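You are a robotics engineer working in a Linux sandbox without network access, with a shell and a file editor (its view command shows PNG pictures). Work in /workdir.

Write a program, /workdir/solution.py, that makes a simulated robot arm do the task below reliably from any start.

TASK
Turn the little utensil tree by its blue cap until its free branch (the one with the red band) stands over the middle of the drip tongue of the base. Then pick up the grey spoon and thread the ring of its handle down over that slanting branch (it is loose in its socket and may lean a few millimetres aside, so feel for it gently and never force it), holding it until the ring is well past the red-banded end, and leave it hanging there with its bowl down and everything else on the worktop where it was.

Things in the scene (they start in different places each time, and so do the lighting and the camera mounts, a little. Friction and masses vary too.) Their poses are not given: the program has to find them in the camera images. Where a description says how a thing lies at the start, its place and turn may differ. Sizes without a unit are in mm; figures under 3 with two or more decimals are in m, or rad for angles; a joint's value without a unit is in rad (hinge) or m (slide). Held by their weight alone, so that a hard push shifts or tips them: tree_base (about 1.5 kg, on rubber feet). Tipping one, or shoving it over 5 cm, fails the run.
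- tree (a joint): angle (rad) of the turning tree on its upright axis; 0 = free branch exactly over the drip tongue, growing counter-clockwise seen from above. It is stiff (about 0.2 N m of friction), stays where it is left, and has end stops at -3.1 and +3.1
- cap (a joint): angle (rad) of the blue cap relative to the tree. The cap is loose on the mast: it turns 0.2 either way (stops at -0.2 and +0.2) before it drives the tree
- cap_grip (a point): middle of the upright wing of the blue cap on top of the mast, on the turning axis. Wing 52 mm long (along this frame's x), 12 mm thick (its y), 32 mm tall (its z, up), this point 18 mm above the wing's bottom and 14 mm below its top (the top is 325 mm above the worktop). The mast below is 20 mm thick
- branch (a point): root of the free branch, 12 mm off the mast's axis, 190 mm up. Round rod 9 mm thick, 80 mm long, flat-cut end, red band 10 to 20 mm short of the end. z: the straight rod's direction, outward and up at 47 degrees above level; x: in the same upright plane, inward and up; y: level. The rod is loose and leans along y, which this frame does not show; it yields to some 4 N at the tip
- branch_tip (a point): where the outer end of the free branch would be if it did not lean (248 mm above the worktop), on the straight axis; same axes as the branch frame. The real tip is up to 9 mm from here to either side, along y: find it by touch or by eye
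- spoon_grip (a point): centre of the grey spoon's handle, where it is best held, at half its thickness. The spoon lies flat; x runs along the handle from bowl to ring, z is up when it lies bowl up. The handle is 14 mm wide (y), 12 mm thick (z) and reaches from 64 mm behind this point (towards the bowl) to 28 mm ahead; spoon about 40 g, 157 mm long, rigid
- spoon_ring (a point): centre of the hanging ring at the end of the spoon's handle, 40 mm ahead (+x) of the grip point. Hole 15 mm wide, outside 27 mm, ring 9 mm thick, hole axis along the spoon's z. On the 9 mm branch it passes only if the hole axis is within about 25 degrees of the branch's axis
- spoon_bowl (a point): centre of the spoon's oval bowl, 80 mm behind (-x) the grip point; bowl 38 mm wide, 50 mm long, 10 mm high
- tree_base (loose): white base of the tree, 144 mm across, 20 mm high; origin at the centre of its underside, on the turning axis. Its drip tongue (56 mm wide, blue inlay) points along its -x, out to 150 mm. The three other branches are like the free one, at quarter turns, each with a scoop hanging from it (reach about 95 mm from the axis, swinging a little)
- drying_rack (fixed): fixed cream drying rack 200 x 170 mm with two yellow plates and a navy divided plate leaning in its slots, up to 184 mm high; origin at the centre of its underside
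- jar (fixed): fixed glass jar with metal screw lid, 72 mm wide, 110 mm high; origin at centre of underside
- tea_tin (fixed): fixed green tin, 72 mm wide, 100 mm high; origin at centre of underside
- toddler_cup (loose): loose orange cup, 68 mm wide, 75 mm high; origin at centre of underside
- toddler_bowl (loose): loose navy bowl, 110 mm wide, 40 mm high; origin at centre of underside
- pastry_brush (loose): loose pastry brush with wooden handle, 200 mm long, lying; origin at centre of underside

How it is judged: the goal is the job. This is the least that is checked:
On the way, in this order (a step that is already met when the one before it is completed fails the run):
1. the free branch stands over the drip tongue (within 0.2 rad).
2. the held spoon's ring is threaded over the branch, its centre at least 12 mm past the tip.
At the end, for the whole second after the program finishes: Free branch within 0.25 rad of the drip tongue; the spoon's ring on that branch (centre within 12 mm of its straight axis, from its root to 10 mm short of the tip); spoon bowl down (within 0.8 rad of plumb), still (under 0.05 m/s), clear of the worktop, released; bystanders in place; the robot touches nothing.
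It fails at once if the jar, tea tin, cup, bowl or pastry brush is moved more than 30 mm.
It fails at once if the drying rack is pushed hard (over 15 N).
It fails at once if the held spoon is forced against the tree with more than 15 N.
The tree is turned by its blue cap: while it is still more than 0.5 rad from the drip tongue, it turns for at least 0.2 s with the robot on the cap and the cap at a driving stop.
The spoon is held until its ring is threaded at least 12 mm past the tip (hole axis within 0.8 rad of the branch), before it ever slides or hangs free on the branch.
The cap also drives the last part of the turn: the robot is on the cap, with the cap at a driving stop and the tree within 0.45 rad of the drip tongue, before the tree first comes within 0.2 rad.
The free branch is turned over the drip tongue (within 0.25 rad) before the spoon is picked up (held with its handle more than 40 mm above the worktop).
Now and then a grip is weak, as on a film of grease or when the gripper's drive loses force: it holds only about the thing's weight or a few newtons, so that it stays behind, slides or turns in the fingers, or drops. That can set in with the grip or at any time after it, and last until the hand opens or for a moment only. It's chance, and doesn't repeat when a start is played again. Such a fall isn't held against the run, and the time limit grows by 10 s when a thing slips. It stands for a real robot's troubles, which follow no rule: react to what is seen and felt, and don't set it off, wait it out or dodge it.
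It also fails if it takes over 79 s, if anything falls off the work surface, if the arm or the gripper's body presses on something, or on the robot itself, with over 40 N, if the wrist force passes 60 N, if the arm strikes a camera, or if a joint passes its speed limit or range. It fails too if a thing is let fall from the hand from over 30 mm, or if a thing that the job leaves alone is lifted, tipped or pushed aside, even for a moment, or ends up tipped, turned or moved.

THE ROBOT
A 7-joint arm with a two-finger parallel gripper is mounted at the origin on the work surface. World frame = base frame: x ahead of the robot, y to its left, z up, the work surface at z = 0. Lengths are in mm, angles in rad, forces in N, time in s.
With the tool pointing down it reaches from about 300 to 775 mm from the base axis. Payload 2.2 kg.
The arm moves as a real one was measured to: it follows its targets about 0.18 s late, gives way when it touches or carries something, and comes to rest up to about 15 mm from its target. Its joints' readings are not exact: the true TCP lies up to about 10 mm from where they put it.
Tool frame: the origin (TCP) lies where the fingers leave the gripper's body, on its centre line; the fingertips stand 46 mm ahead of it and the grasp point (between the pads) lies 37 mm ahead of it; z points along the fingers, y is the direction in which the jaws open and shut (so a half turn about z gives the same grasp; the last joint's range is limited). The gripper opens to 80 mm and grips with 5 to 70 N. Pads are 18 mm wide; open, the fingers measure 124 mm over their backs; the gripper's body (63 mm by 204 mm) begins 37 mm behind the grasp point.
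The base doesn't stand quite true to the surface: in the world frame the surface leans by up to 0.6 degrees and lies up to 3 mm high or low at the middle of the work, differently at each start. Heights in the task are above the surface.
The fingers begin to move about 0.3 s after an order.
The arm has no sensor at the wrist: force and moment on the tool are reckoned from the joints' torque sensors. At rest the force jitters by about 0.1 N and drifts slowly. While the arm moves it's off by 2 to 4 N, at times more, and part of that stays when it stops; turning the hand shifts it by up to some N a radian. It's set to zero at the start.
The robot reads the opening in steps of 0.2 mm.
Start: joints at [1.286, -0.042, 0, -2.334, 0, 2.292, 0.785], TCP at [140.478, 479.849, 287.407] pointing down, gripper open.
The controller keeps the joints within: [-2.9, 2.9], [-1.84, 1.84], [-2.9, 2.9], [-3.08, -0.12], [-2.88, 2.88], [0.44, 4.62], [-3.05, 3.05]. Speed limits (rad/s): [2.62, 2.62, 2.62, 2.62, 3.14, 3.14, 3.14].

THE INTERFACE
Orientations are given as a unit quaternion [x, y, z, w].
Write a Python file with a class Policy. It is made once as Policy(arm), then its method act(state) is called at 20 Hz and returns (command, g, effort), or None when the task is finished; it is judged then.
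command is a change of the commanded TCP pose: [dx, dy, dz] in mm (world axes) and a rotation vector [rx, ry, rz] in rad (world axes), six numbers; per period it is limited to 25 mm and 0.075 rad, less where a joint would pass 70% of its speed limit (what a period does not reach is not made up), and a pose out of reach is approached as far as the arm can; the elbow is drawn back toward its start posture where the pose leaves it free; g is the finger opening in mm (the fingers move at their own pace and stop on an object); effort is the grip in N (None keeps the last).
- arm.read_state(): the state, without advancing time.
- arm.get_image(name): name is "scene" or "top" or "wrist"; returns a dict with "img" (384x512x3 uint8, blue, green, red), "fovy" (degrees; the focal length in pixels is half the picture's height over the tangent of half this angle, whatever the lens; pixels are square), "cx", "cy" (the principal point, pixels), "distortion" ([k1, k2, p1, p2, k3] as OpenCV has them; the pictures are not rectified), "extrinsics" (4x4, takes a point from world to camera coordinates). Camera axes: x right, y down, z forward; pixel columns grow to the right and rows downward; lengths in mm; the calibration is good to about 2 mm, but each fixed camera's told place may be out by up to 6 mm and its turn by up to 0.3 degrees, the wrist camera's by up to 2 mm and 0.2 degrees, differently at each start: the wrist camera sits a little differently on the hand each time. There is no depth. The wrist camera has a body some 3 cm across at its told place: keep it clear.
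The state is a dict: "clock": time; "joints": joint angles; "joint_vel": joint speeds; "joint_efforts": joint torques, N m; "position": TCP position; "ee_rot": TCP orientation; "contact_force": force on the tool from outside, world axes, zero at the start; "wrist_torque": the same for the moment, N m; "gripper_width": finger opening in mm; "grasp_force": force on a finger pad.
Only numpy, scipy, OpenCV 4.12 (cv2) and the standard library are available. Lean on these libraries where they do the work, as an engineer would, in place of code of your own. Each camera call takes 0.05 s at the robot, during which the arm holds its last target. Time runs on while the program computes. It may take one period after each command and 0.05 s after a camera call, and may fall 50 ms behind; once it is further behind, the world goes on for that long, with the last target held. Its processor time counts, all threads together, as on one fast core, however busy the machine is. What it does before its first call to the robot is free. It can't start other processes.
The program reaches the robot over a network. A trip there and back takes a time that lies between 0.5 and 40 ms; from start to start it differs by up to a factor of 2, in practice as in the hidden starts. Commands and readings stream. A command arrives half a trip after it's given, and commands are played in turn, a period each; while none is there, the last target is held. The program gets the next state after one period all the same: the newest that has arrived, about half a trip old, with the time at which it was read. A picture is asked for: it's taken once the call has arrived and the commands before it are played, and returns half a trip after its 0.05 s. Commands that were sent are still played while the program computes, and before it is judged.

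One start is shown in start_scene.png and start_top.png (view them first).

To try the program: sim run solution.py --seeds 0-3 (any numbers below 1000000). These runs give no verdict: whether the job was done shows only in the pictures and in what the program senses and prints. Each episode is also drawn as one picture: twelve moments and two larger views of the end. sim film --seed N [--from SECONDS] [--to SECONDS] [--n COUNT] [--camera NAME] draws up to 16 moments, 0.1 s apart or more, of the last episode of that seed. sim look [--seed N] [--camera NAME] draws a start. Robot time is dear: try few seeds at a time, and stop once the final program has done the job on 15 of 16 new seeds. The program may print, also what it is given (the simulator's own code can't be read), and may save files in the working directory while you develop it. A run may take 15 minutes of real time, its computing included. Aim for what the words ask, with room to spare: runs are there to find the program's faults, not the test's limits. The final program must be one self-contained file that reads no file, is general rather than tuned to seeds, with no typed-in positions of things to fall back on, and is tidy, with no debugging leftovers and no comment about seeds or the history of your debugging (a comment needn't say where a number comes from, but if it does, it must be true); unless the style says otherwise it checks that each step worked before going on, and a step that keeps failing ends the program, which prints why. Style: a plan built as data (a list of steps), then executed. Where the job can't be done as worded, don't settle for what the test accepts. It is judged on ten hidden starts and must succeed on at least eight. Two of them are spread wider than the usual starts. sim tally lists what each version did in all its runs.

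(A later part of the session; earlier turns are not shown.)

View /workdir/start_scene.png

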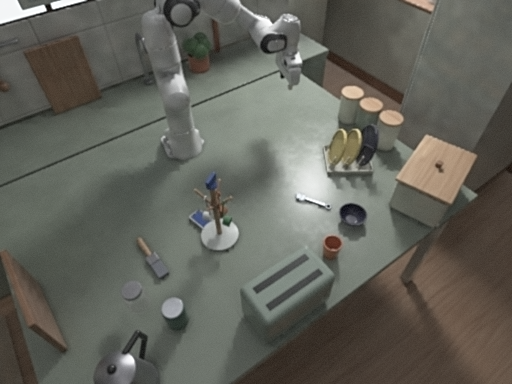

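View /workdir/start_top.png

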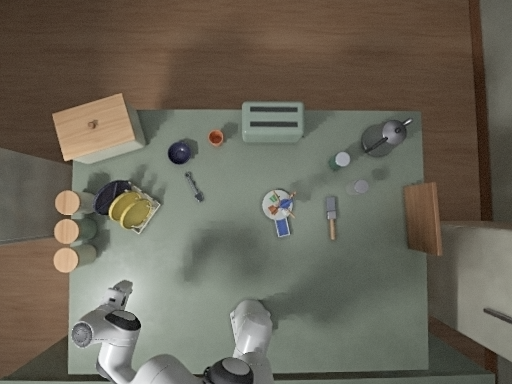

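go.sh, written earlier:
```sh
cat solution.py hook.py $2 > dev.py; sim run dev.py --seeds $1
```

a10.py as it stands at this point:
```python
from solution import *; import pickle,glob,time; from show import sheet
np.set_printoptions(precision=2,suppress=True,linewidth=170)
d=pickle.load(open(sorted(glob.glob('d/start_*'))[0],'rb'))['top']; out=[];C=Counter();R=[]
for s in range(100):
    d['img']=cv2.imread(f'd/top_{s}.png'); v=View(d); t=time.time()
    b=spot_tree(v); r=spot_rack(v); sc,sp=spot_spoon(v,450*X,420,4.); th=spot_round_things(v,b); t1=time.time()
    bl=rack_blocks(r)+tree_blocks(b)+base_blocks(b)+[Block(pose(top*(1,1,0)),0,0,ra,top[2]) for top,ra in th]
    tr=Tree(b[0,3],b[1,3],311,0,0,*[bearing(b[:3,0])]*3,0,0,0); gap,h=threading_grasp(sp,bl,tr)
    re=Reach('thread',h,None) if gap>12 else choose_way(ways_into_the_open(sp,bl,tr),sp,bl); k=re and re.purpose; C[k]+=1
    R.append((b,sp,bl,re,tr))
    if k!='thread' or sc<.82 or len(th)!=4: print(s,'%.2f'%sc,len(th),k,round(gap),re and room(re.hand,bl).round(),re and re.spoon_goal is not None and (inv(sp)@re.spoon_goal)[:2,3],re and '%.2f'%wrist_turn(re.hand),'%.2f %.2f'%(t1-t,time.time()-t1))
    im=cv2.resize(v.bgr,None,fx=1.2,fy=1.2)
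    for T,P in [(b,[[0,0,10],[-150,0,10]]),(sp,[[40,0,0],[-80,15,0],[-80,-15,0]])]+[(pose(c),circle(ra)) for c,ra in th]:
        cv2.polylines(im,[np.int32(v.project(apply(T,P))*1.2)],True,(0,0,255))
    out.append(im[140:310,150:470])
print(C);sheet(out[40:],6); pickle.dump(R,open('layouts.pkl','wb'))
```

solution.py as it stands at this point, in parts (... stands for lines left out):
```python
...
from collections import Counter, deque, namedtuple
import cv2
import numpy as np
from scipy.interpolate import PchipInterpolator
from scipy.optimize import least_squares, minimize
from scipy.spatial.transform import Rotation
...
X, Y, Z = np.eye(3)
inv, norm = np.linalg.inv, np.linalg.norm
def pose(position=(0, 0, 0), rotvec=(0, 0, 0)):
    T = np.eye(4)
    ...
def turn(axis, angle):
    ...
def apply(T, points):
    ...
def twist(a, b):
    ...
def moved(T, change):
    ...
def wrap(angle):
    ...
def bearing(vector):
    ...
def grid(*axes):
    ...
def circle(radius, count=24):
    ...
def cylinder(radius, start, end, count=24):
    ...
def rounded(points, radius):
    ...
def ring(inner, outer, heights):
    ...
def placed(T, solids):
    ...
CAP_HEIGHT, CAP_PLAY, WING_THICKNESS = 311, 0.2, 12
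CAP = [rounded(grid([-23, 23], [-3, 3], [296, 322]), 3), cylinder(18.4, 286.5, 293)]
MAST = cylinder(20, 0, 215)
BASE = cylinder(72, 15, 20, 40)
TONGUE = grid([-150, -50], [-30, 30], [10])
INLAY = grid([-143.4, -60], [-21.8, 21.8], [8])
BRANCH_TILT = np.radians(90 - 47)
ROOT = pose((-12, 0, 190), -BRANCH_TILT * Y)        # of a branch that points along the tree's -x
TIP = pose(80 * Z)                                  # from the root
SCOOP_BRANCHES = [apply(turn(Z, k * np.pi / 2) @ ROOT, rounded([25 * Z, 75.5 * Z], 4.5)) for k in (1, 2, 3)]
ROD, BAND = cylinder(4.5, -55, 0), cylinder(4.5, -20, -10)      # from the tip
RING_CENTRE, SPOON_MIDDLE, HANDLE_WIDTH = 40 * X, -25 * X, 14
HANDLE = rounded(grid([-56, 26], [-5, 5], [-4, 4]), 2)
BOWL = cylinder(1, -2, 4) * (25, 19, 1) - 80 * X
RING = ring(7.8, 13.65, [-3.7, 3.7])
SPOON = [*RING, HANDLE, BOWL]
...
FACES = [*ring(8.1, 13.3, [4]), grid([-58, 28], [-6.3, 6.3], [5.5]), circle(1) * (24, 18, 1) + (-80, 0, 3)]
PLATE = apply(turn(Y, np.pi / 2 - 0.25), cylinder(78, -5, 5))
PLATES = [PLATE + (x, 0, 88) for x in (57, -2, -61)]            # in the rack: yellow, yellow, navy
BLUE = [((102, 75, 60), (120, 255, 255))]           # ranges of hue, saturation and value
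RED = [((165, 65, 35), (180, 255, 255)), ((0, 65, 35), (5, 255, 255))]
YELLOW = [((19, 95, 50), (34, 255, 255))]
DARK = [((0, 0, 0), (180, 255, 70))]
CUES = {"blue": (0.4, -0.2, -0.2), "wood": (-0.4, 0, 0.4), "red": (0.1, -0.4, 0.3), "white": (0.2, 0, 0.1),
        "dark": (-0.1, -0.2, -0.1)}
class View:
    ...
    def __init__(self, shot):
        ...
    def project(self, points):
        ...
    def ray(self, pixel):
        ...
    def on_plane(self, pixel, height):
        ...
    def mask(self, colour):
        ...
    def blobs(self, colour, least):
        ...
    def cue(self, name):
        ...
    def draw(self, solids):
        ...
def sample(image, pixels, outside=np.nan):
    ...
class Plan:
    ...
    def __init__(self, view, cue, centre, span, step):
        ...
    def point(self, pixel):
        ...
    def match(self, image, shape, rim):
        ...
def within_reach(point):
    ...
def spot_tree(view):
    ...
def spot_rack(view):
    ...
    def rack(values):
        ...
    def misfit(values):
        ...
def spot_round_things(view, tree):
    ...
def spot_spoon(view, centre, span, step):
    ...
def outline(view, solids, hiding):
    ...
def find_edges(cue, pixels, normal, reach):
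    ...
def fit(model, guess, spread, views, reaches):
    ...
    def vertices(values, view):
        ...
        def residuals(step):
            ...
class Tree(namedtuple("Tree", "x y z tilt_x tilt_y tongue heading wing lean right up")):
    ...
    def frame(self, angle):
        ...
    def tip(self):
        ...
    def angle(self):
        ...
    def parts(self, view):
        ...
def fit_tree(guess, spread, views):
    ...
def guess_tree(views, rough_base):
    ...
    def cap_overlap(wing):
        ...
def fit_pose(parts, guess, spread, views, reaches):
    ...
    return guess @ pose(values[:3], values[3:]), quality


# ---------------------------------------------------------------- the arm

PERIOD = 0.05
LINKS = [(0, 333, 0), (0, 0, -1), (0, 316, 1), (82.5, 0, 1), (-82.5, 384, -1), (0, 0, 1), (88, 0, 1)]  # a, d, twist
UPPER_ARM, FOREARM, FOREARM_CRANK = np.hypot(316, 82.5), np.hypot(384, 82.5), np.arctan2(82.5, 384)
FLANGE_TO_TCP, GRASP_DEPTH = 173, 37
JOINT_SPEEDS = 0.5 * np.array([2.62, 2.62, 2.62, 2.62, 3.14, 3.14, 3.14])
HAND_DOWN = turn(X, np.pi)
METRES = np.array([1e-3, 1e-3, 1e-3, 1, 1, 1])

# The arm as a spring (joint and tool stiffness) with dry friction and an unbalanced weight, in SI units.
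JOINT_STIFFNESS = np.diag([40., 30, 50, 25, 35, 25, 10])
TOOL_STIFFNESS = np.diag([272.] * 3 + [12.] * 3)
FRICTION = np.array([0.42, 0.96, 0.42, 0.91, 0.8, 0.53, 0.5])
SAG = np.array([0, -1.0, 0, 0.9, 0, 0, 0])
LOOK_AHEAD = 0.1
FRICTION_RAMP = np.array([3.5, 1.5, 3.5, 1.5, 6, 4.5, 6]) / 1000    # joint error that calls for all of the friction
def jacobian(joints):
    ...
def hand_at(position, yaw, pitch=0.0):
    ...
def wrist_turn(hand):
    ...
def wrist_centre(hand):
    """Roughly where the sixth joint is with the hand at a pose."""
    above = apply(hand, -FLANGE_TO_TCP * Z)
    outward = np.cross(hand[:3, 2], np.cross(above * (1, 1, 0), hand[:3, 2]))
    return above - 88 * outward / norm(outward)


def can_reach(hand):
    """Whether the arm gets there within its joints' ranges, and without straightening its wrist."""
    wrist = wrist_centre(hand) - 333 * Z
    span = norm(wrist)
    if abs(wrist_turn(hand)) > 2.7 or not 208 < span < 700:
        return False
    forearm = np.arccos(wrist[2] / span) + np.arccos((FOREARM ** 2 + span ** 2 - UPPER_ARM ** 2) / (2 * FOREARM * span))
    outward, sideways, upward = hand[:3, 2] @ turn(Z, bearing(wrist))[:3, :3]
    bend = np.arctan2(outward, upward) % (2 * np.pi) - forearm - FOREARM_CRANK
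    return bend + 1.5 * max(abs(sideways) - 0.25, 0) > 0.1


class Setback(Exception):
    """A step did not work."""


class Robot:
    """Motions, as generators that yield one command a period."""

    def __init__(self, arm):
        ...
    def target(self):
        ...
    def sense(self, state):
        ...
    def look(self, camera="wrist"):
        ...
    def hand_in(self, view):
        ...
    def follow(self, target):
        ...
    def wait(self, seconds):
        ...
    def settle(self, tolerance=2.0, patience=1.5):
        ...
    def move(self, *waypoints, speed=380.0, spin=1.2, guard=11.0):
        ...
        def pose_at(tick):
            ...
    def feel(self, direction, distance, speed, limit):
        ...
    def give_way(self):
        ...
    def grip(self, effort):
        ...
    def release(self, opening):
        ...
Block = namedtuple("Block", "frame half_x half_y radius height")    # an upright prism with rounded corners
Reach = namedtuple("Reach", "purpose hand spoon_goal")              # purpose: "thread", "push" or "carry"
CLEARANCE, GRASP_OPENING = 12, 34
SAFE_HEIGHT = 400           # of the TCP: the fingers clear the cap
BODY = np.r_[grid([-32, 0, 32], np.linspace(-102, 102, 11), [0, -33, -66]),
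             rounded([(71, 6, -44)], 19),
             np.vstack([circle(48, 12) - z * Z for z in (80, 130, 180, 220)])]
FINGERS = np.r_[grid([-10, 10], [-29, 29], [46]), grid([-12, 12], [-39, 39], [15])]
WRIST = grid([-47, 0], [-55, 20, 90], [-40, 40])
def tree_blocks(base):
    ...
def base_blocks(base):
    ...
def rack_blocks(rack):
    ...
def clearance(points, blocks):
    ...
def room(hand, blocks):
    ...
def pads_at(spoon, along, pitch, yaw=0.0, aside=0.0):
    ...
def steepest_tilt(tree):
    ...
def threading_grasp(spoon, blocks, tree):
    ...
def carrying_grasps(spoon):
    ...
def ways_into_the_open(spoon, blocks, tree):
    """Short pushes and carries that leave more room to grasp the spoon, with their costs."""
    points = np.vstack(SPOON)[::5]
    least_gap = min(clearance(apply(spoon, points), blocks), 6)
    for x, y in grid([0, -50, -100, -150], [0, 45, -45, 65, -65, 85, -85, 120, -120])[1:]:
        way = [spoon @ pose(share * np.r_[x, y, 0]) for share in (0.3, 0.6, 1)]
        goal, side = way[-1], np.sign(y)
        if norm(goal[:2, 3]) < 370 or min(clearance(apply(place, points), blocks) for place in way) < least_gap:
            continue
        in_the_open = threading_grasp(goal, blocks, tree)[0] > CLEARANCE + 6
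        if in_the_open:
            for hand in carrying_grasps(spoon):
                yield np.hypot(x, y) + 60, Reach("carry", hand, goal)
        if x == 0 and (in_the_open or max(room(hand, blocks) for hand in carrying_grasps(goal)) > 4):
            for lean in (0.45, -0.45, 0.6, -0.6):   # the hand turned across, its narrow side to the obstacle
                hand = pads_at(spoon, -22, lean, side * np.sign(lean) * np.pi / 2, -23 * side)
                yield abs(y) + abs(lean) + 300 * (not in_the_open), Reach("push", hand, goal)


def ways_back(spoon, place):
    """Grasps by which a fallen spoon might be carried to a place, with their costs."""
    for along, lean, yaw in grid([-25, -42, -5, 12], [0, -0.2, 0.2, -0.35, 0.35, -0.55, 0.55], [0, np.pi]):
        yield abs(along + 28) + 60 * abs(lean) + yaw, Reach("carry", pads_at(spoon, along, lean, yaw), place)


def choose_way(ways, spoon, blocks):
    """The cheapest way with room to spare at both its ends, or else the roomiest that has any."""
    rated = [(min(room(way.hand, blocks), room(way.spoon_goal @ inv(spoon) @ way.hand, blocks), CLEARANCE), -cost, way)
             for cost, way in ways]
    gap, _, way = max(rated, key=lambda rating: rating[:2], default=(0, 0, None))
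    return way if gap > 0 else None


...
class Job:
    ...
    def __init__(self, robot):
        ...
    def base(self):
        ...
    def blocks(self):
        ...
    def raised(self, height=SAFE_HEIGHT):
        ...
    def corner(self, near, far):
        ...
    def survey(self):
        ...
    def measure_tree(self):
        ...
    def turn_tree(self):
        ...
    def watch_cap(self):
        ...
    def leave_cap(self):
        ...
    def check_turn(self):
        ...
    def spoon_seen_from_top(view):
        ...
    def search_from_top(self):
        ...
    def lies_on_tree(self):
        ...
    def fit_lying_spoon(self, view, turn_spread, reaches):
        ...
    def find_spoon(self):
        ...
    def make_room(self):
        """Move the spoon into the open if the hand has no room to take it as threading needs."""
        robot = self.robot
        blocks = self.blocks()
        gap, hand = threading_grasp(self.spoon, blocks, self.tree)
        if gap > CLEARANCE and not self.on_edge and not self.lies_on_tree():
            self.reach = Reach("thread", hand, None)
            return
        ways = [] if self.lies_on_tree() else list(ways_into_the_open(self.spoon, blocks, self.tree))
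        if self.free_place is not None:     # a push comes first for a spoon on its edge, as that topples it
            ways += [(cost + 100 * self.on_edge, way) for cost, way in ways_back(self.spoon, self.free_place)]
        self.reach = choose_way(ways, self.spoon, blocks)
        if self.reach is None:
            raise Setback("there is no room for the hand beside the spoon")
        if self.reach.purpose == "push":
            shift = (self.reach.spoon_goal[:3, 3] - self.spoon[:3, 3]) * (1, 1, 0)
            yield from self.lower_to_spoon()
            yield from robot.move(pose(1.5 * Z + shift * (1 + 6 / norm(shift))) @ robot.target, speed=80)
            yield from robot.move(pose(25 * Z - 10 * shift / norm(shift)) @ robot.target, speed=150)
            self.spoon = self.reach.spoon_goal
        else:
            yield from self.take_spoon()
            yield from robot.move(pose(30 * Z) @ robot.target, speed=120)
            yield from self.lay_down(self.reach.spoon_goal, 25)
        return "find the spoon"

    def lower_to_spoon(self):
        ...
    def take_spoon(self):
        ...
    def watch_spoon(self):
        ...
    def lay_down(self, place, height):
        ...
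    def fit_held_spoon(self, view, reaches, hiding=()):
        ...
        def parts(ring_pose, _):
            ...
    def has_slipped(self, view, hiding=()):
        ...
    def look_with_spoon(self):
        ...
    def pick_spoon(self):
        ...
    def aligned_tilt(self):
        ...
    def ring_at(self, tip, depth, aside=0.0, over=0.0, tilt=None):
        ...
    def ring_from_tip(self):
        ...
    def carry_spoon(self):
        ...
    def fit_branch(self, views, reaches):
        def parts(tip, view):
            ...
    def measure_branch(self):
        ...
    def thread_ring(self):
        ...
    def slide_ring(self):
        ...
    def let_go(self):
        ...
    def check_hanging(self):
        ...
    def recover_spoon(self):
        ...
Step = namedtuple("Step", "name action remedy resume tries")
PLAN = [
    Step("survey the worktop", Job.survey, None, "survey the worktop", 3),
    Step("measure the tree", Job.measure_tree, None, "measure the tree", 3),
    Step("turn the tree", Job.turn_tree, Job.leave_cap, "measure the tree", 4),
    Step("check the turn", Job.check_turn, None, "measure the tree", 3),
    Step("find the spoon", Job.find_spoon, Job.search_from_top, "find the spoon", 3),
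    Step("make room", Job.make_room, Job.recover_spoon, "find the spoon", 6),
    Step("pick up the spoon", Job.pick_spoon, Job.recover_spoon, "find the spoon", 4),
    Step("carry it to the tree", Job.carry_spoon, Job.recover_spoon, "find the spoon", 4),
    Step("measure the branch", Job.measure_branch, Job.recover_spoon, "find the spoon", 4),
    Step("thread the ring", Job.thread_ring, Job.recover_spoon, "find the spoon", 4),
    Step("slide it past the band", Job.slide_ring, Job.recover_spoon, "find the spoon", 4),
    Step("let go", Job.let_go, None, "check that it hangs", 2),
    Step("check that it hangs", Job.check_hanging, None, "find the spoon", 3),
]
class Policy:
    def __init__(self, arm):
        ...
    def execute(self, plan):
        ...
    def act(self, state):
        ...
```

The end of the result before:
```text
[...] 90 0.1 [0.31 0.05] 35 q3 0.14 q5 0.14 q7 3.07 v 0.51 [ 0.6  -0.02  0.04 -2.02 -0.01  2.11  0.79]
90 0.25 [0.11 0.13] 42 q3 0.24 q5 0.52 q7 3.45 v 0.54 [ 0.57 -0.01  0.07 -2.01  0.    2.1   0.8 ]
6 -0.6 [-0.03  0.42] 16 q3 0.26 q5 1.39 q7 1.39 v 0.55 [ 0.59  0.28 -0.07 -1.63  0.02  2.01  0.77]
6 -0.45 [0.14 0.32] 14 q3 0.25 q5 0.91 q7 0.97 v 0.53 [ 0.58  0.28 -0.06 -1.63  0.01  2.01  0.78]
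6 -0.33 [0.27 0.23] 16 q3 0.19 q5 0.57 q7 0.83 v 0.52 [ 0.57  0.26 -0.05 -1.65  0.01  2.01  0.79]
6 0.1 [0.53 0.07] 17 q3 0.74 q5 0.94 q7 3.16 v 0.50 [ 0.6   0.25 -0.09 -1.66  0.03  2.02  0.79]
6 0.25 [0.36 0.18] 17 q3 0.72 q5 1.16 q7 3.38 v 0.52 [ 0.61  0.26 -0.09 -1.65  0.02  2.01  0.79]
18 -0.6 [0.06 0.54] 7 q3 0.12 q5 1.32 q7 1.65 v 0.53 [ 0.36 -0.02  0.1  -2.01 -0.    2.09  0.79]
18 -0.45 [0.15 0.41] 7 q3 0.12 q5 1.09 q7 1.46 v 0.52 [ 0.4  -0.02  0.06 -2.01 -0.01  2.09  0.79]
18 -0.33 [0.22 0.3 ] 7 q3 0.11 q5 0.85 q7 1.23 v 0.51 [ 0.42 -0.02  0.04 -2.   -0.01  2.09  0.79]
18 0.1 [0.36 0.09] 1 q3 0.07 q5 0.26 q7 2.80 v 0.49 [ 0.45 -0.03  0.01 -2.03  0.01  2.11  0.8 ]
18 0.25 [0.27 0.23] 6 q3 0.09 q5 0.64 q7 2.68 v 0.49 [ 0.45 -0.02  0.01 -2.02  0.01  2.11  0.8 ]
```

```bash
cd /workdir; python3 - <<'E'
s=open('solution.py').read()
def rep(a,b):
    global s
    assert s.count(a)==1,(s.count(a),a)
    s=s.replace(a,b)
a=s.index("def can_reach"); b=s.index("class Setback")
s=s[:a]+'''def wrist_bend(hand):
    """How far the wrist is bent down, and to the side.  Near straight, the arm's joints swing widely."""
    wrist = wrist_centre(hand) - SHOULDER
    span = norm(wrist)
    forearm = np.arccos(wrist[2] / span) + np.arccos((FOREARM ** 2 + span ** 2 - UPPER_ARM ** 2) / (2 * FOREARM * span))
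    outward, sideways, upward = hand[:3, 2] @ turn(Z, bearing(wrist))[:3, :3]
    return np.arctan2(outward, upward) % (2 * np.pi) - forearm - FOREARM_CRANK, abs(sideways)


def can_reach(hand):
    if abs(wrist_turn(hand)) > 2.7 or not 208 < norm(wrist_centre(hand) - SHOULDER) < 700:
        return False
    down, sideways = wrist_bend(hand)
    return down + 3.3 * max(sideways - 0.05, 0) > 0.1


'''+s[b:]
rep("UPPER_ARM, FOREARM, FOREARM_CRANK =","SHOULDER = 333 * Z\nUPPER_ARM, FOREARM, FOREARM_CRANK =")
rep("JOINT_SPEEDS = 0.5 *","JOINT_SPEEDS = 0.45 *")
rep('''    rated = [(min(room(way.hand, blocks), room(way.spoon_goal @ inv(spoon) @ way.hand, blocks), CLEARANCE), -cost, way)
             for cost, way in ways]
''','''    rated = []
    for cost, way in ways:
        ends = [way.hand, way.spoon_goal @ inv(spoon) @ way.hand]
        gap = min(CLEARANCE, *(room(hand, blocks) for hand in ends))
        if gap > 0 and (way.purpose == "push" or min(wrist_bend(hand)[0] for hand in ends) > 0.1):
            rated.append((gap, -cost, way))
''')
rep('''    gap, _, way = max(rated, key=lambda rating: rating[:2], default=(0, 0, None))
    return way if gap > 0 else None
''','''    return max(rated, key=lambda rating: rating[:2])[2] if rated else None
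''')
rep("(0.45, -0.45, 0.6, -0.6)","(0.35, -0.35, 0.45, -0.45, 0.6, -0.6)")
rep("yield abs(y) + abs(lean) +","yield abs(y) + abs(abs(lean) - 0.45) +")
open('solution.py','w').write(s)
E
OMP_NUM_THREADS=1 python3 a10.py | grep -E "None [-0-9]|^Co|^(12|67|70|56|90) "
python3 - <<'E'
from solution import *; import pickle
R=pickle.load(open('layouts.pkl','rb'))
b,sp,bl,re,tr=R[63]
for y in (45,65,85,120):
    g=sp@pose(y*Y); print(y,[round(max(-99,room(h,bl))) for h in carrying_grasps(g)],[[round(max(-99,room(pads_at(T,-22,l,np.pi/2,-23),bl))) for T in (sp,g)] for l in (.35,.45,.6)])
# fallen spoons near the tree: how often is there a way?
rng=np.random.default_rng(0); C=Counter()
for n in range(150):
    b,sp,bl,re,tr=R[n%60]
    if re.spoon_goal is not None: sp=re.spoon_goal
    s=b@pose((rng.normal(-125,35),rng.normal(0,45),8),Z*rng.normal(0,.7))@pose(25*X)
    on=clearance(apply(s,np.vstack(SPOON))*(1,1,0),base_blocks(b))<.5; B=bl[:8]+bl[10:] if on else bl
    w=choose_way(ways_back(s,sp),s,B); C[on,w is not None]+=1
    if w is None: print(apply(inv(b)@s,SPOON_MIDDLE).round(),round(bearing((inv(b)@s)[:3,0]),1),round(norm(b[:2,3])))
print(C)
E
```

```text
12 0.90 4 push 0 13.0 [ -0. -65.] 0.25 0.61 0.11
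56 0.86 4 push 8 57.0 [ -0. -45.] 0.27 0.61 0.16
63 0.84 4 None -28 None None None 0.60 0.07
67 0.91 4 push 0 13.0 [  0. -65.] 0.06 0.62 0.10
70 0.78 4 None 0 None None None 0.61 0.13
90 0.83 4 push 0 44.0 [ -0. -45.] 0.27 0.62 0.12
Counter({'thread': 60, 'push': 28, 'carry': 10, None: 2})
45 [-4, -5, -5, -5, -9, -5] [[5, 8], [13, 2], [17, -6]]
65 [9, 15, 15, 15, -10, 15] [[5, -7], [13, -11], [17, -12]]
85 [15, 32, 16, 35, 2, 17] [[5, -12], [13, -12], [17, -12]]
120 [4, 17, 15, 29, -19, 8] [[5, -12], [13, -12], [17, -11]]
[-121.  -24.    8.] 0.3 611
[-79.  43.   8.] -0.5 651
[-93.   4.   8.] -0.5 586
[-73. -57.   8.] 1.1 580
[-78.  35.   8.] 0.2 690
[-62.  59.   8.] 0.3 548
[-101.  -53.    8.] -0.5 482
[-70.  59.   8.] 0.4 655
[-90. -28.   8.] 1.3 643
[-147.  -17.    8.] -0.8 604
[-80. -34.   8.] 1.2 591
[-151.   11.    8.] 0.7 617
[-119.  -26.    8.] -0.9 603
[-131.  -48.    8.] 0.6 461
[-101.  -34.    8.] 1.0 675
[-100.   38.    8.] 0.8 676
[-89.  63.   8.] 0.8 596
[-114.  -16.    8.] -1.3 659
[-129.  -36.    8.] 0.8 510
[-135.    4.    8.] -0.6 514
[-143.   -1.    8.] -1.0 630
[-114.   -5.    8.] -0.8 580
[-144.  -11.    8.] 1.3 555
[-67.  41.   8.] 0.7 633
[-104.   -7.    8.] -1.0 640
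[-89. -87.   8.] -0.2 630
[-132.  -20.    8.] 0.4 611
[-87.  -2.   8.] -0.2 562
[-67. -58.   8.] -0.4 518
[-142.   26.    8.] -0.5 526
[-97. -21.   8.] 0.1 586
[-105.   -9.    8.] 0.4 589
[-18.  -3.   8.] -1.4 580
[-77.  45.   8.] -0.1 621
[-142.  -45.    8.] -0.5 548
[-80. -16.   8.] 0.6 564
[-88. -41.   8.] 0.6 643
[-95. -30.   8.] 0.1 585
[-141.  -48.    8.] -0.2 604
[-132.  -64.    8.] -0.6 591
[-29.  47.   8.] -0.5 519
[-124.  -33.    8.] -0.9 603
[-75.  20.   8.] -0.3 554
[-133.  -24.    8.] -2.1 461
[-121.  -48.    8.] -0.7 601
[-83.  29.   8.] 0.4 622
[-82. -50.   8.] 0.7 599
[-91.  -5.   8.] 0.3 659
[-138.    3.    8.] -0.2 510
[-114.  -48.    8.] 0.8 580
[-74.  13.   8.] -0.2 555
[-66.  28.   8.] -1.1 633
[-54. -18.   8.] -0.6 552
[-73.  -2.   8.] -0.3 640
[-117.   38.    8.] 0.7 630
[-138.  -37.    8.] -0.7 611
[-146.   42.    8.] 0.5 518
[-153.  -22.    8.] -0.7 586
[-69. -49.   8.] 0.3 612
[-93. -50.   8.] 0.8 621
[-92.  25.   8.] -0.1 643
[-127.  -24.    8.] 0.5 618
[-88.  35.   8.] 1.4 604
Counter({(np.True_, True): 63, (np.True_, False): 52, (np.False_, True): 24, (np.False_, False): 11})
```

```bash
cd /workdir; python3 - <<'E'
s=open('solution.py').read()
def rep(a,b):
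    global s
    assert s.count(a)==1,(s.count(a),a)
    s=s.replace(a,b)
rep('''    if abs(wrist_turn(hand)) > 2.7 or not 208 < norm(wrist_centre(hand) - SHOULDER) < 700:
        return False
    down, sideways = wrist_bend(hand)
    return down + 3.3 * max(sideways - 0.05, 0) > 0.1
''','''    return abs(wrist_turn(hand)) < 2.8 and 208 < norm(wrist_centre(hand) - SHOULDER) < 700 and wrist_bend(hand)[0] > -0.35


def is_awkward(hand, travels):
    """Whether the wrist is near straight.  A bend to the side helps unless the hand has to travel so."""
    down, sideways = wrist_bend(hand)
    return down + (0 if travels else 3.3 * max(sideways - 0.05, 0)) < 0.1
''')
rep('''        if gap > 0 and (way.purpose == "push" or min(wrist_bend(hand)[0] for hand in ends) > 0.1):
            rated.append((gap, -cost, way))
''','''        if gap > 0:
            rated.append((gap - 6 * any(is_awkward(hand, way.purpose == "carry") for hand in ends), -cost, way))
''')
rep('''"""The cheapest way with room to spare at both its ends, or else the roomiest that has any."""''','''"""The cheapest way with room to spare and a bent wrist at both its ends, or else the nearest to that."""''')
rep('''        if gap > CLEARANCE and not self.on_edge and not self.lies_on_tree():''','''        if gap > CLEARANCE and not (is_awkward(hand, True) or self.on_edge or self.lies_on_tree()):''')
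rep('''    for along, lean, yaw in grid([-25, -42, -5, 12], [0, -0.2, 0.2, -0.35, 0.35, -0.55, 0.55], [0, np.pi]):
        yield abs(along + 28) + 60 * abs(lean) + yaw, Reach("carry", pads_at(spoon, along, lean, yaw), place)
''','''    for along, lean, yaw in grid([-25, -44, -5, 12], [0, -0.2, 0.2, -0.35, 0.35, -0.55, 0.55], [0, np.pi]):
        for swivel in (0, -0.4):
            yield (abs(along + 28) + 60 * abs(lean) + yaw - 100 * swivel,
                   Reach("carry", pads_at(spoon, along, lean, yaw), place @ turn(Z, swivel)))
''')
rep("[0, 45, -45, 65, -65, 85, -85, 120, -120]","[0, 45, -45, 55, -55, 70, -70, 90, -90, 120, -120]")
open('solution.py','w').write(s)
E
OMP_NUM_THREADS=1 python3 a10.py | grep -E "None [-0-9]|^Co|^(12|67|70|56|90|63) "
cat > a19.py <<'E'
from solution import *; import pickle,time
R=pickle.load(open('layouts.pkl','rb'))
rng=np.random.default_rng(0); C=Counter()
for n in range(150):
    b,sp,bl,re,tr=R[n%60]
    if re.spoon_goal is not None: sp=re.spoon_goal
    s=b@pose((rng.normal(-125,35),rng.normal(0,45),8),Z*rng.normal(0,.7))@pose(25*X)
    on=clearance(apply(s,np.vstack(SPOON))*(1,1,0),base_blocks(b))<.5; B=bl[:8]+bl[10:] if on else bl
    t=time.time(); W=list(ways_back(s,sp))+([] if on else list(ways_into_the_open(s,B,tr))); w=choose_way(W,s,B); C[on,w is not None,w is not None and is_awkward(w.hand,True)]+=1
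    if w is None: print(on,apply(inv(b)@s,SPOON_MIDDLE).round(),round(bearing((inv(b)@s)[:3,0]),1),round(norm(b[:2,3])),max(room(x.hand,B) for _,x in W).round(),'%.2f'%(time.time()-t))
print(C)
E
python3 a19.py
```

```text
12 0.90 4 push 0 13.0 [ -0. -55.] 0.25 0.62 0.13
56 0.86 4 push 8 57.0 [ -0. -45.] 0.27 0.60 0.20
63 0.84 4 push -28 5.0 [ 0. 55.] -0.04 0.65 0.08
67 0.91 4 push 0 13.0 [  0. -70.] 0.06 0.63 0.12
70 0.78 4 push 0 29.0 [  0. -55.] -2.73 0.59 0.16
90 0.83 4 push 0 44.0 [ -0. -45.] 0.27 0.59 0.14
Counter({'thread': 60, 'push': 30, 'carry': 10})
True [-78.  35.   8.] 0.2 690 -1.0 0.10
True [-62.  59.   8.] 0.3 548 -8.0 0.10
True [-70.  59.   8.] 0.4 655 -8.0 0.07
True [-90. -28.   8.] 1.3 643 -16.0 0.10
False [-147.  -17.    8.] -0.8 604 0.0 0.21
True [-80. -34.   8.] 1.2 591 -8.0 0.09
False [-151.   11.    8.] 0.7 617 0.0 0.19
True [-101.  -34.    8.] 1.0 675 19.0 0.11
True [-100.   38.    8.] 0.8 676 -1.0 0.07
True [-89.  63.   8.] 0.8 596 -8.0 0.09
True [-114.  -16.    8.] -1.3 659 -13.0 0.11
False [-143.   -1.    8.] -1.0 630 0.0 0.19
False [-144.  -11.    8.] 1.3 555 0.0 0.14
True [-67.  41.   8.] 0.7 633 -24.0 0.07
True [-104.   -7.    8.] -1.0 640 -8.0 0.10
True [-67. -58.   8.] -0.4 518 -8.0 0.10
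True [-18.  -3.   8.] -1.4 580 -23.0 0.11
False [-142.  -45.    8.] -0.5 548 0.0 0.19
True [-80. -16.   8.] 0.6 564 -8.0 0.07
False [-141.  -48.    8.] -0.2 604 0.0 0.26
False [-132.  -64.    8.] -0.6 591 0.0 0.22
True [-29.  47.   8.] -0.5 519 -8.0 0.10
True [-83.  29.   8.] 0.4 622 -2.0 0.10
True [-91.  -5.   8.] 0.3 659 -0.0 0.07
True [-74.  13.   8.] -0.2 555 -0.0 0.09
True [-66.  28.   8.] -1.1 633 -9.0 0.10
True [-54. -18.   8.] -0.6 552 -14.0 0.11
False [-138.  -37.    8.] -0.7 611 0.0 0.24
False [-146.   42.    8.] 0.5 518 0.0 0.20
False [-153.  -22.    8.] -0.7 586 0.0 0.20
True [-88.  35.   8.] 1.4 604 -26.0 0.10
Counter({(np.True_, True, np.False_): 60, (np.True_, True, np.True_): 34, (np.False_, True, np.False_): 23, (np.True_, False, False): 21, (np.False_, False, False): 10, (np.False_, True, np.True_): 2})
```

```bash
cd /workdir && wc -l solution.py && sed -n 1,520p solution.py
```

```bash
cd /workdir && sed -n 520,1100p solution.py
```

```bash
cd /workdir && cat go.sh hook.py drop.py a15.py a19.py; ls
```

```text
1185 solution.py
"""Turn the utensil tree by its cap, then hang the spoon on the tree's free branch.

Lengths are in mm, angles in rad, forces in N.  A pose is a 4x4 matrix.
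The job is the list of steps in PLAN, at the end of the file; Policy executes it.
"""
from collections import Counter, deque, namedtuple

import cv2
import numpy as np
from scipy.interpolate import PchipInterpolator
from scipy.optimize import least_squares, minimize
from scipy.spatial.transform import Rotation

cv2.setNumThreads(1)
X, Y, Z = np.eye(3)
inv, norm = np.linalg.inv, np.linalg.norm


# ---------------------------------------------------------------- geometry

def pose(position=(0, 0, 0), rotvec=(0, 0, 0)):
    T = np.eye(4)
    T[:3, :3] = cv2.Rodrigues(np.array(rotvec, float))[0]
    T[:3, 3] = position
    return T


def turn(axis, angle):
    return pose(rotvec=axis * angle)


def apply(T, points):
    return np.asarray(points) @ T[:3, :3].T + T[:3, 3]


def twist(a, b):
    """The shift and the rotation vector, in world axes, that take pose a to pose b."""
    return np.r_[b[:3, 3] - a[:3, 3], Rotation.from_matrix(b[:3, :3] @ a[:3, :3].T).as_rotvec()]


def moved(T, change):
    """Pose T after a twist."""
    result = pose(rotvec=change[3:]) @ T
    result[:3, 3] = T[:3, 3] + change[:3]
    return result


def wrap(angle):
    return (angle + np.pi) % (2 * np.pi) - np.pi


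def bearing(vector):
    return np.arctan2(vector[1], vector[0])


def grid(*axes):
    return np.stack(np.meshgrid(*axes, indexing="ij"), -1).reshape(-1, len(axes)).astype(float)


def circle(radius, count=24):
    angles = np.linspace(0, 2 * np.pi, count, endpoint=False)
    return radius * np.c_[np.cos(angles), np.sin(angles), np.zeros(count)]


def cylinder(radius, start, end, count=24):
    return np.r_[circle(radius, count) + start * Z, circle(radius, count) + end * Z]


def rounded(points, radius):
    """Points whose hull is the hull of the given ones, padded all round."""
    ball = np.r_[circle(1, 8), circle(0.707, 8) + 0.707 * Z, circle(0.707, 8) - 0.707 * Z, [Z, -Z]]
    return (np.asarray(points)[:, None] + radius * ball).reshape(-1, 3)


def ring(inner, outer, heights):
    """The spoon's twelve-sided ring, in segments."""
    section = grid([inner, outer], [0], heights)
    return [np.vstack([apply(pose(RING_CENTRE, Z * (k + end) * np.pi / 6), section) for end in (0, 1)])
            for k in range(12)]


def placed(T, solids):
    return [apply(T, solid) for solid in solids]


# ---------------------------------------------------------------- the things, as convex solids

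CAP_HEIGHT, CAP_PLAY, WING_THICKNESS = 311, 0.2, 12
CAP = [rounded(grid([-23, 23], [-3, 3], [296, 322]), 3), cylinder(18.4, 286.5, 293)]
MAST = cylinder(20, 0, 215)
BASE = cylinder(72, 15, 20, 40)
TONGUE = grid([-150, -50], [-30, 30], [10])
INLAY = grid([-143.4, -60], [-21.8, 21.8], [8])

BRANCH_TILT = np.radians(90 - 47)
ROOT = pose((-12, 0, 190), -BRANCH_TILT * Y)        # of a branch that points along the tree's -x
TIP = pose(80 * Z)                                  # from the root
SCOOP_BRANCHES = [apply(turn(Z, k * np.pi / 2) @ ROOT, rounded([25 * Z, 75.5 * Z], 4.5)) for k in (1, 2, 3)]
ROD, BAND = cylinder(4.5, -55, 0), cylinder(4.5, -20, -10)      # from the tip

RING_CENTRE, SPOON_MIDDLE, HANDLE_WIDTH = 40 * X, -25 * X, 14
HANDLE = rounded(grid([-56, 26], [-5, 5], [-4, 4]), 2)
BOWL = cylinder(1, -2, 4) * (25, 19, 1) - 80 * X
RING = ring(7.8, 13.65, [-3.7, 3.7])
SPOON = [*RING, HANDLE, BOWL]
# The spoon's sides mirror the worktop: only its upper faces look grey.
FACES = [*ring(8.1, 13.3, [4]), grid([-58, 28], [-6.3, 6.3], [5.5]), circle(1) * (24, 18, 1) + (-80, 0, 3)]

PLATE = apply(turn(Y, np.pi / 2 - 0.25), cylinder(78, -5, 5))
PLATES = [PLATE + (x, 0, 88) for x in (57, -2, -61)]            # in the rack: yellow, yellow, navy


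# ---------------------------------------------------------------- pictures

BLUE = [((102, 75, 60), (120, 255, 255))]           # ranges of hue, saturation and value
RED = [((165, 65, 35), (180, 255, 255)), ((0, 65, 35), (5, 255, 255))]
YELLOW = [((19, 95, 50), (34, 255, 255))]
DARK = [((0, 0, 0), (180, 255, 70))]
CUES = {"blue": (0.4, -0.2, -0.2), "wood": (-0.4, 0, 0.4), "red": (0.1, -0.4, 0.3), "white": (0.2, 0, 0.1),
        "dark": (-0.1, -0.2, -0.1)}


class View:
    """A picture with its calibration."""

    def __init__(self, shot):
        self.bgr = shot["img"]
        self.shape = self.bgr.shape[:2]
        self.focal = self.shape[0] / 2 / np.tan(np.radians(shot["fovy"]) / 2)
        self.K = np.array([[self.focal, 0, shot["cx"]], [0, self.focal, shot["cy"]], [0, 0, 1]])
        self.distortion = np.asarray(shot["distortion"], float)
        self.camera = inv(np.asarray(shot["extrinsics"], float))
        self.cues = {}

    def project(self, points):
        local = (np.reshape(points, (-1, 3)) - self.camera[:3, 3]) @ self.camera[:3, :3]
        flat = np.clip(local[:, :2] / np.maximum(local[:, 2:], 1), -1, 1)
        flat *= 1 + self.distortion[0] * np.sum(flat ** 2, axis=1, keepdims=True)
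        return flat * self.focal + self.K[:2, 2]

    def ray(self, pixel):
        flat = cv2.undistortPoints(np.reshape(pixel, (1, 1, 2)).astype(float), self.K, self.distortion)
        direction = self.camera[:3, :3] @ np.r_[flat.ravel(), 1]
        return direction / norm(direction)

    def on_plane(self, pixel, height):
        """Where the ray through a pixel meets a level plane."""
        ray = self.ray(pixel)
        return self.camera[:3, 3] + ray * (height - self.camera[2, 3]) / ray[2]

    def mask(self, colour):
        hsv = cv2.cvtColor(self.bgr, cv2.COLOR_BGR2HSV)
        return np.max([cv2.inRange(hsv, *bounds) for bounds in colour], axis=0)

    def blobs(self, colour, least):
        """The pixels of each patch of a colour, largest patch first."""
        _, labels, stats, _ = cv2.connectedComponentsWithStats(self.mask(colour))
        areas = stats[:, cv2.CC_STAT_AREA]
        return [np.argwhere(labels == i)[:, ::-1] for i in np.argsort(-areas) if i and areas[i] >= least]

    def cue(self, name):
        """A grey-level picture in which things of the named colour are bright."""
        if name not in self.cues:
            soft = cv2.GaussianBlur(self.bgr.astype(np.float32), (0, 0), 0.8)
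            if name == "grey":      # blue against green tells grey from the worktop, in shade as in glare
                self.cues[name] = 130 * np.log((soft[..., 0] + 8) / (soft[..., 1] + 8))
            elif name == "spoon":   # grey, but neither blue nor white
                grey, light = self.cue("grey"), self.cue("white")
                grey = np.interp(grey - np.median(grey), [-5, 25, 35, 50], [-5, 25, 25, 0])
                self.cues[name] = np.float32(grey * np.interp(light / np.median(light), [1.1, 1.4], [1, 0.5]))
            else:
                self.cues[name] = soft @ np.float32(CUES[name])
        return self.cues[name]

    def draw(self, solids):
        image = np.zeros(self.shape, np.uint8)
        for solid in solids:
            cv2.fillConvexPoly(image, cv2.convexHull(np.int32(self.project(solid) * 16)), 255, cv2.LINE_AA, 4)
        return image


def sample(image, pixels, outside=np.nan):
    return cv2.remap(image, pixels.astype(np.float32), None, cv2.INTER_LINEAR, borderValue=outside)


class Plan:
    """A cue redrawn as seen from straight above, on a level plane around a centre."""

    def __init__(self, view, cue, centre, span, step):
        ticks = np.arange(-span, span, step)
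        self.origin, self.step, self.size = centre - (span, span, 0), step, len(ticks)
        pixels = view.project(grid(ticks, ticks, [0]) + centre).reshape(self.size, self.size, 2)
        usual = float(np.median(view.cue(cue)))
        self.image = sample(view.cue(cue), pixels.transpose(1, 0, 2), usual) - usual
        self.blur = 1.2 * view.camera[2, 3] / view.focal / step

    def point(self, pixel):
        return self.origin + self.step * np.r_[pixel[:2], 0]

    def match(self, image, shape, rim):
        """How like a shape the image is at each pixel, judged on the shape and a rim around it."""
        window = cv2.dilate(np.uint8(shape), cv2.getStructuringElement(cv2.MORPH_ELLIPSE, (2 * rim + 1,) * 2))
        window = np.float32(window / window.sum())
        pattern = cv2.GaussianBlur(np.float32(shape), (0, 0), self.blur)
        pattern -= np.sum(pattern * window)
        pattern *= window / np.sqrt(np.sum(pattern ** 2 * window))
        variance = cv2.filter2D(image ** 2, -1, window) - cv2.filter2D(image, -1, window) ** 2
        return cv2.filter2D(image, -1, pattern) / np.sqrt(variance + 1)


# ---------------------------------------------------------------- finding things roughly

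def within_reach(point):
    return point[0] > 0 and 250 < norm(point[:2]) < 850


def spot_tree(view):
    """Pose of the tree's base, from the blue inlay of the tongue and the blue cap beside it."""
    blobs = [b for b in view.blobs(BLUE, 10) if within_reach(view.on_plane(b.mean(0), 0))]
    pairs = []
    for inlay in blobs:
        area = len(inlay) * (view.camera[2, 3] / view.focal) ** 2
        for cap in blobs:
            axis = view.on_plane(cap.mean(0), 305) * (1, 1, 0)
            offset = axis - view.on_plane(inlay.mean(0), 8) * (1, 1, 0)
            rim = sample(view.cue("white"), view.project(axis + circle(62) + 20 * Z)[None], 0)
            if cap is not inlay and np.median(rim) > np.median(view.cue("white")):
                pairs.append((abs(norm(offset) - 108) + abs(area - 3400) / 100, pose(axis, Z * bearing(offset))))
    misfit, base = min(pairs, key=lambda pair: pair[0], default=(np.inf, None))
    return base if misfit < 60 else None


def spot_rack(view):
    """Pose of the drying rack (x: the way its plates face), from the outline of the plates."""
    blobs = [b for b in view.blobs(YELLOW, 150) if within_reach(view.on_plane(b.mean(0), 90))]
    if not blobs:
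        return None
    seen = cv2.fillConvexPoly(np.zeros(view.shape, np.uint8), cv2.convexHull(np.int32(blobs[0])), 255)
    dark = view.mask(DARK)
    centre = view.on_plane(blobs[0].mean(0), 88) * (1, 1, 0)

    def rack(values):
        return pose(centre + (values[0], values[1], 0), Z * values[2] / 100) @ pose(-28 * X)

    def misfit(values):
        plates = placed(rack(values), PLATES)
        yellow = view.draw(plates[:2])
        navy = view.draw(plates[2:]) & ~yellow
        return cv2.norm(yellow, seen, cv2.NORM_L1) - cv2.norm(navy & dark, cv2.NORM_L1) / 2

    start = min(grid([0], [0], np.arange(0, 628, 20)), key=misfit)
    options = dict(initial_simplex=start + 12 * np.eye(4, 3), xatol=1, fatol=500)
    return rack(minimize(misfit, start, method="Nelder-Mead", options=options).x)


def spot_round_things(view, tree):
    """Centre of the top, and radius, of the bowl, the cup and the two lidded pots."""
    things = []
    for cue, radius, height, count in (("grey", 55, 40, 1), ("wood", 34, 75, 1), ("grey", 36, 110, 2)):
        plan = Plan(view, cue, np.array([450., 0, height]), 520, 5.0)
        x, y = np.ogrid[-80:81:5, -80:81:5]
        score = plan.match(np.minimum(plan.image, 30), np.hypot(x, y) < radius, 4)
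        for _ in range(12):
            _, best, _, pixel = cv2.minMaxLoc(score)
            cv2.circle(score, pixel, 14, 0, -1)
            centre = plan.point(pixel)
            new = all(norm((centre - other)[:2]) > 70 for other, _ in things)
            if count and best > 0.7 and new and norm(centre[:2]) < 930 and centre[0] > 250 and clearance(centre[None] * (1, 1, 0), base_blocks(tree)) > 30:
                things.append((centre, radius))
                count -= 1
    return things


def spot_spoon(view, centre, span, step):
    """Score and pose of the best match for a spoon lying flat within span of a centre."""
    plan = Plan(view, "spoon", np.r_[centre[:2], 6], span + 100, step)
    x, y = np.meshgrid(step * np.arange(-(100 // step), 100 // step + 1) + SPOON_MIDDLE[0],
                       step * np.arange(-(36 // step), 36 // step + 1))
    shape = ((abs(x + 18) < 46) & (abs(y) < 7) | (abs(np.hypot(x - 40, y) - 10.5) < 3)
             | (np.hypot((x + 80) / 25, y / 19) < 1))
    found = []
    for degrees in range(0, 360, 8):
        warp = cv2.getRotationMatrix2D((plan.size / 2, plan.size / 2), degrees, 1)
        turned = cv2.warpAffine(plan.image, warp, plan.image.shape)
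        _, score, _, pixel = cv2.minMaxLoc(plan.match(turned, shape, round(13 / step)))
        middle = plan.point(cv2.invertAffineTransform(warp) @ (*pixel, 1))
        found.append((score, pose(middle, Z * np.radians(degrees)) @ pose(-SPOON_MIDDLE)))
    return max(found, key=lambda match: match[0])


# ---------------------------------------------------------------- measuring things by their outlines

def outline(view, solids, hiding):
    """Samples of the solids' visible silhouette: two vertex numbers, the second's share, the outward normal."""
    starts = np.cumsum([0] + [len(solid) for solid in solids])
    pixels = view.project(np.vstack(solids))
    hulls = [a + cv2.convexHull(np.float32(pixels[a:b]), returnPoints=False).ravel()
             for a, b in zip(starts, starts[1:])]
    first, second = np.concatenate(hulls), np.concatenate([np.roll(hull, -1) for hull in hulls])
    sides = pixels[second] - pixels[first]
    ends = np.cumsum(norm(sides, axis=1)) + 1e-6
    along = np.arange(0, ends[-1], 3.0)
    side = np.searchsorted(ends, along)
    length = norm(sides[side], axis=1, keepdims=True) + 1e-6
    share = 1 - (ends[side] - along)[:, None] / length
    normal = sides[side][:, ::-1] * (1, -1) / length
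    beside = pixels[first[side]] + share * sides[side] + 3 * normal
    free = sample(view.draw([*solids, *hiding]), beside[None], 255)[0] < 60
    return first[side][free], second[side][free], share[free], normal[free]


def find_edges(cue, pixels, normal, reach):
    """Distance along each normal to where the cue falls steeply, and whether it does."""
    steps = np.arange(-reach - 1, reach + 2)
    profile = sample(cue, pixels[:, None] + steps[:, None] * normal[:, None])
    slope = np.nan_to_num(profile[:, :-2] - profile[:, 2:]) / 2
    steps = steps[1:-1]
    best = 1 + np.argmax((slope * (1 - 0.5 * (steps / reach) ** 2))[:, 1:-1], axis=1)
    left, peak, right = (slope[np.arange(len(best)), best + k] for k in (-1, 0, 1))
    fraction = np.clip((right - left) / np.maximum(2 * (2 * peak - left - right), 1e-6), -0.5, 0.5)
    return steps[best] + fraction, peak > 1


def fit(model, guess, spread, views, reaches):
    """Fit a model's outlines to colour edges, searching as many pixels away as each reach in turn.

    model(values, view) gives a list of parts: (cue, solids, solids that may hide them).
    Each value is held near its guess by its spread.
    Returns the values and, for each part, the share of its outline that lies on an edge.
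    """
    guess, spread = np.asarray(guess, float), np.asarray(spread, float)
    values, count = guess, len(model(guess, views[0]))

    def vertices(values, view):
        return view.project(np.vstack([solid for _, solids, _ in model(values, view) for solid in solids]))

    changes = [100 * (np.array([vertices(nudged, view) for nudged in guess + np.diag(spread) / 100])
                      - vertices(guess, view)) for view in views]
    for reach in reaches:
        samples = []
        for view, change in zip(views, changes):
            pixels, start = vertices(values, view), 0
            for number, (cue, solids, hiding) in enumerate(model(values, view)):
                first, second, share, normal = outline(view, solids, hiding)
                first, second = first + start, second + start
                start += sum(map(len, solids))
                if len(first):
                    at = (1 - share) * pixels[first] + share * pixels[second]
                    rate = np.sum(((1 - share) * change[:, first] + share * change[:, second]) * normal, axis=2)
                    samples.append((rate.T, *find_edges(view.cue(cue), at, normal, reach), [number] * len(at)))
        if not samples:
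            return values, np.zeros(count)
        rate, gap, found, part = map(np.concatenate, zip(*samples))
        scale = max(reach / 5, 0.8)

        def residuals(step):
            miss = (rate[found] @ step - gap[found]) / scale
            return np.r_[np.sign(miss) * np.sqrt(np.log1p(miss ** 2)) / 3, (values - guess) / spread + step]

        step = least_squares(residuals, np.zeros(len(values)), method="lm", ftol=1e-3).x
        values = values + step * spread
    on_edge = found & (abs(rate @ step - gap) < 2.5)
    return values, np.bincount(part, on_edge, count) / np.maximum(np.bincount(part, None, count), 10)


class Tree(namedtuple("Tree", "x y z tilt_x tilt_y tongue heading wing lean right up")):
    """The tree's measurements.

    x, y, z: the cap's grip point.  tongue, heading, wing: the turn about the mast of the base, the
    branches and the cap.  lean: of the free branch.  right, up: the wrist camera's sideways error.
    """

    def frame(self, angle):
        return pose(self[:3], (self.tilt_x, self.tilt_y, 0)) @ pose(-CAP_HEIGHT * Z, angle * Z)

    def tip(self):
        return self.frame(self.heading) @ ROOT @ turn(X, self.lean) @ TIP

    def angle(self):
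        return wrap(self.heading - self.tongue)

    def parts(self, view):
        right = view.camera[:3, 0]
        error = pose(self.right * right + self.up * np.cross(Z, right))
        base, crown, tip = error @ self.frame(self.tongue), error @ self.frame(self.heading), error @ self.tip()
        cap = placed(error @ self.frame(self.wing), CAP)
        rods = [*placed(crown, SCOOP_BRANCHES), apply(tip, ROD)]
        mast, disc, tongue, inlay = placed(base, [MAST, BASE, TONGUE, INLAY])
        return [("blue", cap, []), ("wood", rods, [*cap, mast]), ("red", [apply(tip, BAND)], cap),
                ("blue", [inlay], [*cap, *rods, disc]), ("white", [disc], [*cap, *rods, mast, tongue])]


def fit_tree(guess, spread, views):
    values, quality = fit(lambda values, view: Tree(*values).parts(view), guess, spread, views, (22, 14, 8, 4, 4))
    return Tree(*values), quality


def guess_tree(views, rough_base):
    """First measurements of the tree, from the patches of the cap and of the red band."""
    caps = [view.on_plane(blob.mean(0), 308) for view in views for blob in view.blobs(BLUE, 2500)[:1]]
    if not caps:
        return None
    axis = np.mean(caps, axis=0)
    bands = [(len(blob), axis - view.on_plane(blob.mean(0), 237.5)) for view in views for blob in view.blobs(RED, 25)]
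    bands = [band for band in bands if 40 < norm(band[1][:2]) < 72]
    if not bands:
        return None
    heading = bearing(max(bands, key=lambda band: band[0])[1])
    tree = Tree(axis[0], axis[1], CAP_HEIGHT, 0, 0, bearing(rough_base[:3, 0]), heading, heading, 0, 0, 0)
    blue = [view.mask(BLUE) for view in views]

    def cap_overlap(wing):
        cap = placed(tree.frame(wing), CAP)
        return sum(np.count_nonzero(view.draw(cap) & mask) for view, mask in zip(views, blue))

    return tree._replace(wing=max(heading + np.linspace(-0.35, 0.35, 8), key=cap_overlap))


def fit_pose(parts, guess, spread, views, reaches):
    """Refine a pose about its own axes.  parts(pose, view) is as a model's for fit."""
    values, quality = fit(lambda v, view: parts(guess @ pose(v[:3], v[3:]), view), np.zeros(6), spread, views, reaches)
    return guess @ pose(values[:3], values[3:]), quality


# ---------------------------------------------------------------- the arm

PERIOD = 0.05
LINKS = [(0, 333, 0), (0, 0, -1), (0, 316, 1), (82.5, 0, 1), (-82.5, 384, -1), (0, 0, 1), (88, 0, 1)]  # a, d, twist
SHOULDER = 333 * Z
UPPER_ARM, FOREARM, FOREARM_CRANK = np.hypot(316, 82.5), np.hypot(384, 82.5), np.arctan2(82.5, 384)
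FLANGE_TO_TCP, GRASP_DEPTH = 173, 37
JOINT_SPEEDS = 0.45 * np.array([2.62, 2.62, 2.62, 2.62, 3.14, 3.14, 3.14])
HAND_DOWN = turn(X, np.pi)
METRES = np.array([1e-3, 1e-3, 1e-3, 1, 1, 1])

# The arm as a spring (joint and tool stiffness) with dry friction and an unbalanced weight, in SI units.
JOINT_STIFFNESS = np.diag([40., 30, 50, 25, 35, 25, 10])
TOOL_STIFFNESS = np.diag([272.] * 3 + [12.] * 3)
FRICTION = np.array([0.42, 0.96, 0.42, 0.91, 0.8, 0.53, 0.5])
SAG = np.array([0, -1.0, 0, 0.9, 0, 0, 0])
LOOK_AHEAD = 0.1
FRICTION_RAMP = np.array([3.5, 1.5, 3.5, 1.5, 6, 4.5, 6]) / 1000    # joint error that calls for all of the friction


def jacobian(joints):
    T, origins, axes = np.eye(4), [], []
    for (a, d, quarter), angle in zip(LINKS, joints):
        T = T @ pose(a * X, quarter * np.pi / 2 * X) @ pose(d * Z, angle * Z)
        origins.append(T[:3, 3])
        axes.append(T[:3, 2])
    levers = apply(T, FLANGE_TO_TCP * Z) - np.array(origins)
    return np.r_[np.cross(axes, levers).T / 1000, np.transpose(axes)]


def hand_at(position, yaw, pitch=0.0):
    """A hand pointing down, its camera's side towards yaw, its wrist leaning that way by pitch."""
    return pose(position, yaw * Z) @ turn(Y, pitch) @ HAND_DOWN


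def wrist_turn(hand):
    """Roughly the last joint's angle with the hand at a pose."""
    return wrap(np.pi / 4 + bearing(hand[:3, 3]) - bearing(hand[:3, 0]))


def wrist_centre(hand):
    """Roughly where the sixth joint is with the hand at a pose."""
    above = apply(hand, -FLANGE_TO_TCP * Z)
    outward = np.cross(hand[:3, 2], np.cross(above * (1, 1, 0), hand[:3, 2]))
    return above - 88 * outward / norm(outward)


def wrist_bend(hand):
    """How far the wrist is bent down, and to the side.  Near straight, the arm's joints swing widely."""
    wrist = wrist_centre(hand) - SHOULDER
    span = norm(wrist)
    forearm = np.arccos(wrist[2] / span) + np.arccos((FOREARM ** 2 + span ** 2 - UPPER_ARM ** 2) / (2 * FOREARM * span))
    outward, sideways, upward = hand[:3, 2] @ turn(Z, bearing(wrist))[:3, :3]
    return np.arctan2(outward, upward) % (2 * np.pi) - forearm - FOREARM_CRANK, abs(sideways)


def can_reach(hand):
    return abs(wrist_turn(hand)) < 2.8 and 208 < norm(wrist_centre(hand) - SHOULDER) < 700 and wrist_bend(hand)[0] > -0.35


def is_awkward(hand, travels):
    """Whether the wrist is near straight.  A bend to the side helps unless the hand has to travel so."""
    down, sideways = wrist_bend(hand)
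    return down + (0 if travels else 3.3 * max(sideways - 0.05, 0)) < 0.1


class Setback(Exception):
    """A step did not work."""


class Robot:
    """Motions, as generators that yield one command a period."""

    def __init__(self, arm):
        self.arm = arm
        self.opening, self.effort = 80.0, None
        self.forces = deque([np.zeros(3)] * 12, maxlen=12)
        self.sense(arm.read_state())
        self.commanded = self.hand
        self.targets = deque([self.hand] * 4, maxlen=4)
        self.trim = np.zeros(6)
        self.focus = GRASP_DEPTH * Z        # the point of the tool that is steered most exactly
        self.mount = inv(self.hand) @ View(arm.get_image("wrist")).camera
        self.watch = None                   # called each period; raises Setback if the grip is lost

    @property
    def target(self):
        return self.targets[-1]

    def sense(self, state):
        self.state = state
        self.hand = pose(state["position"], Rotation.from_quat(state["ee_rot"]).as_rotvec())
        self.width, self.squeeze = state["gripper_width"], state["grasp_force"]
        self.jacobian = jacobian(state["joints"])
        self.forces.append(np.asarray(state["contact_force"]))
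```

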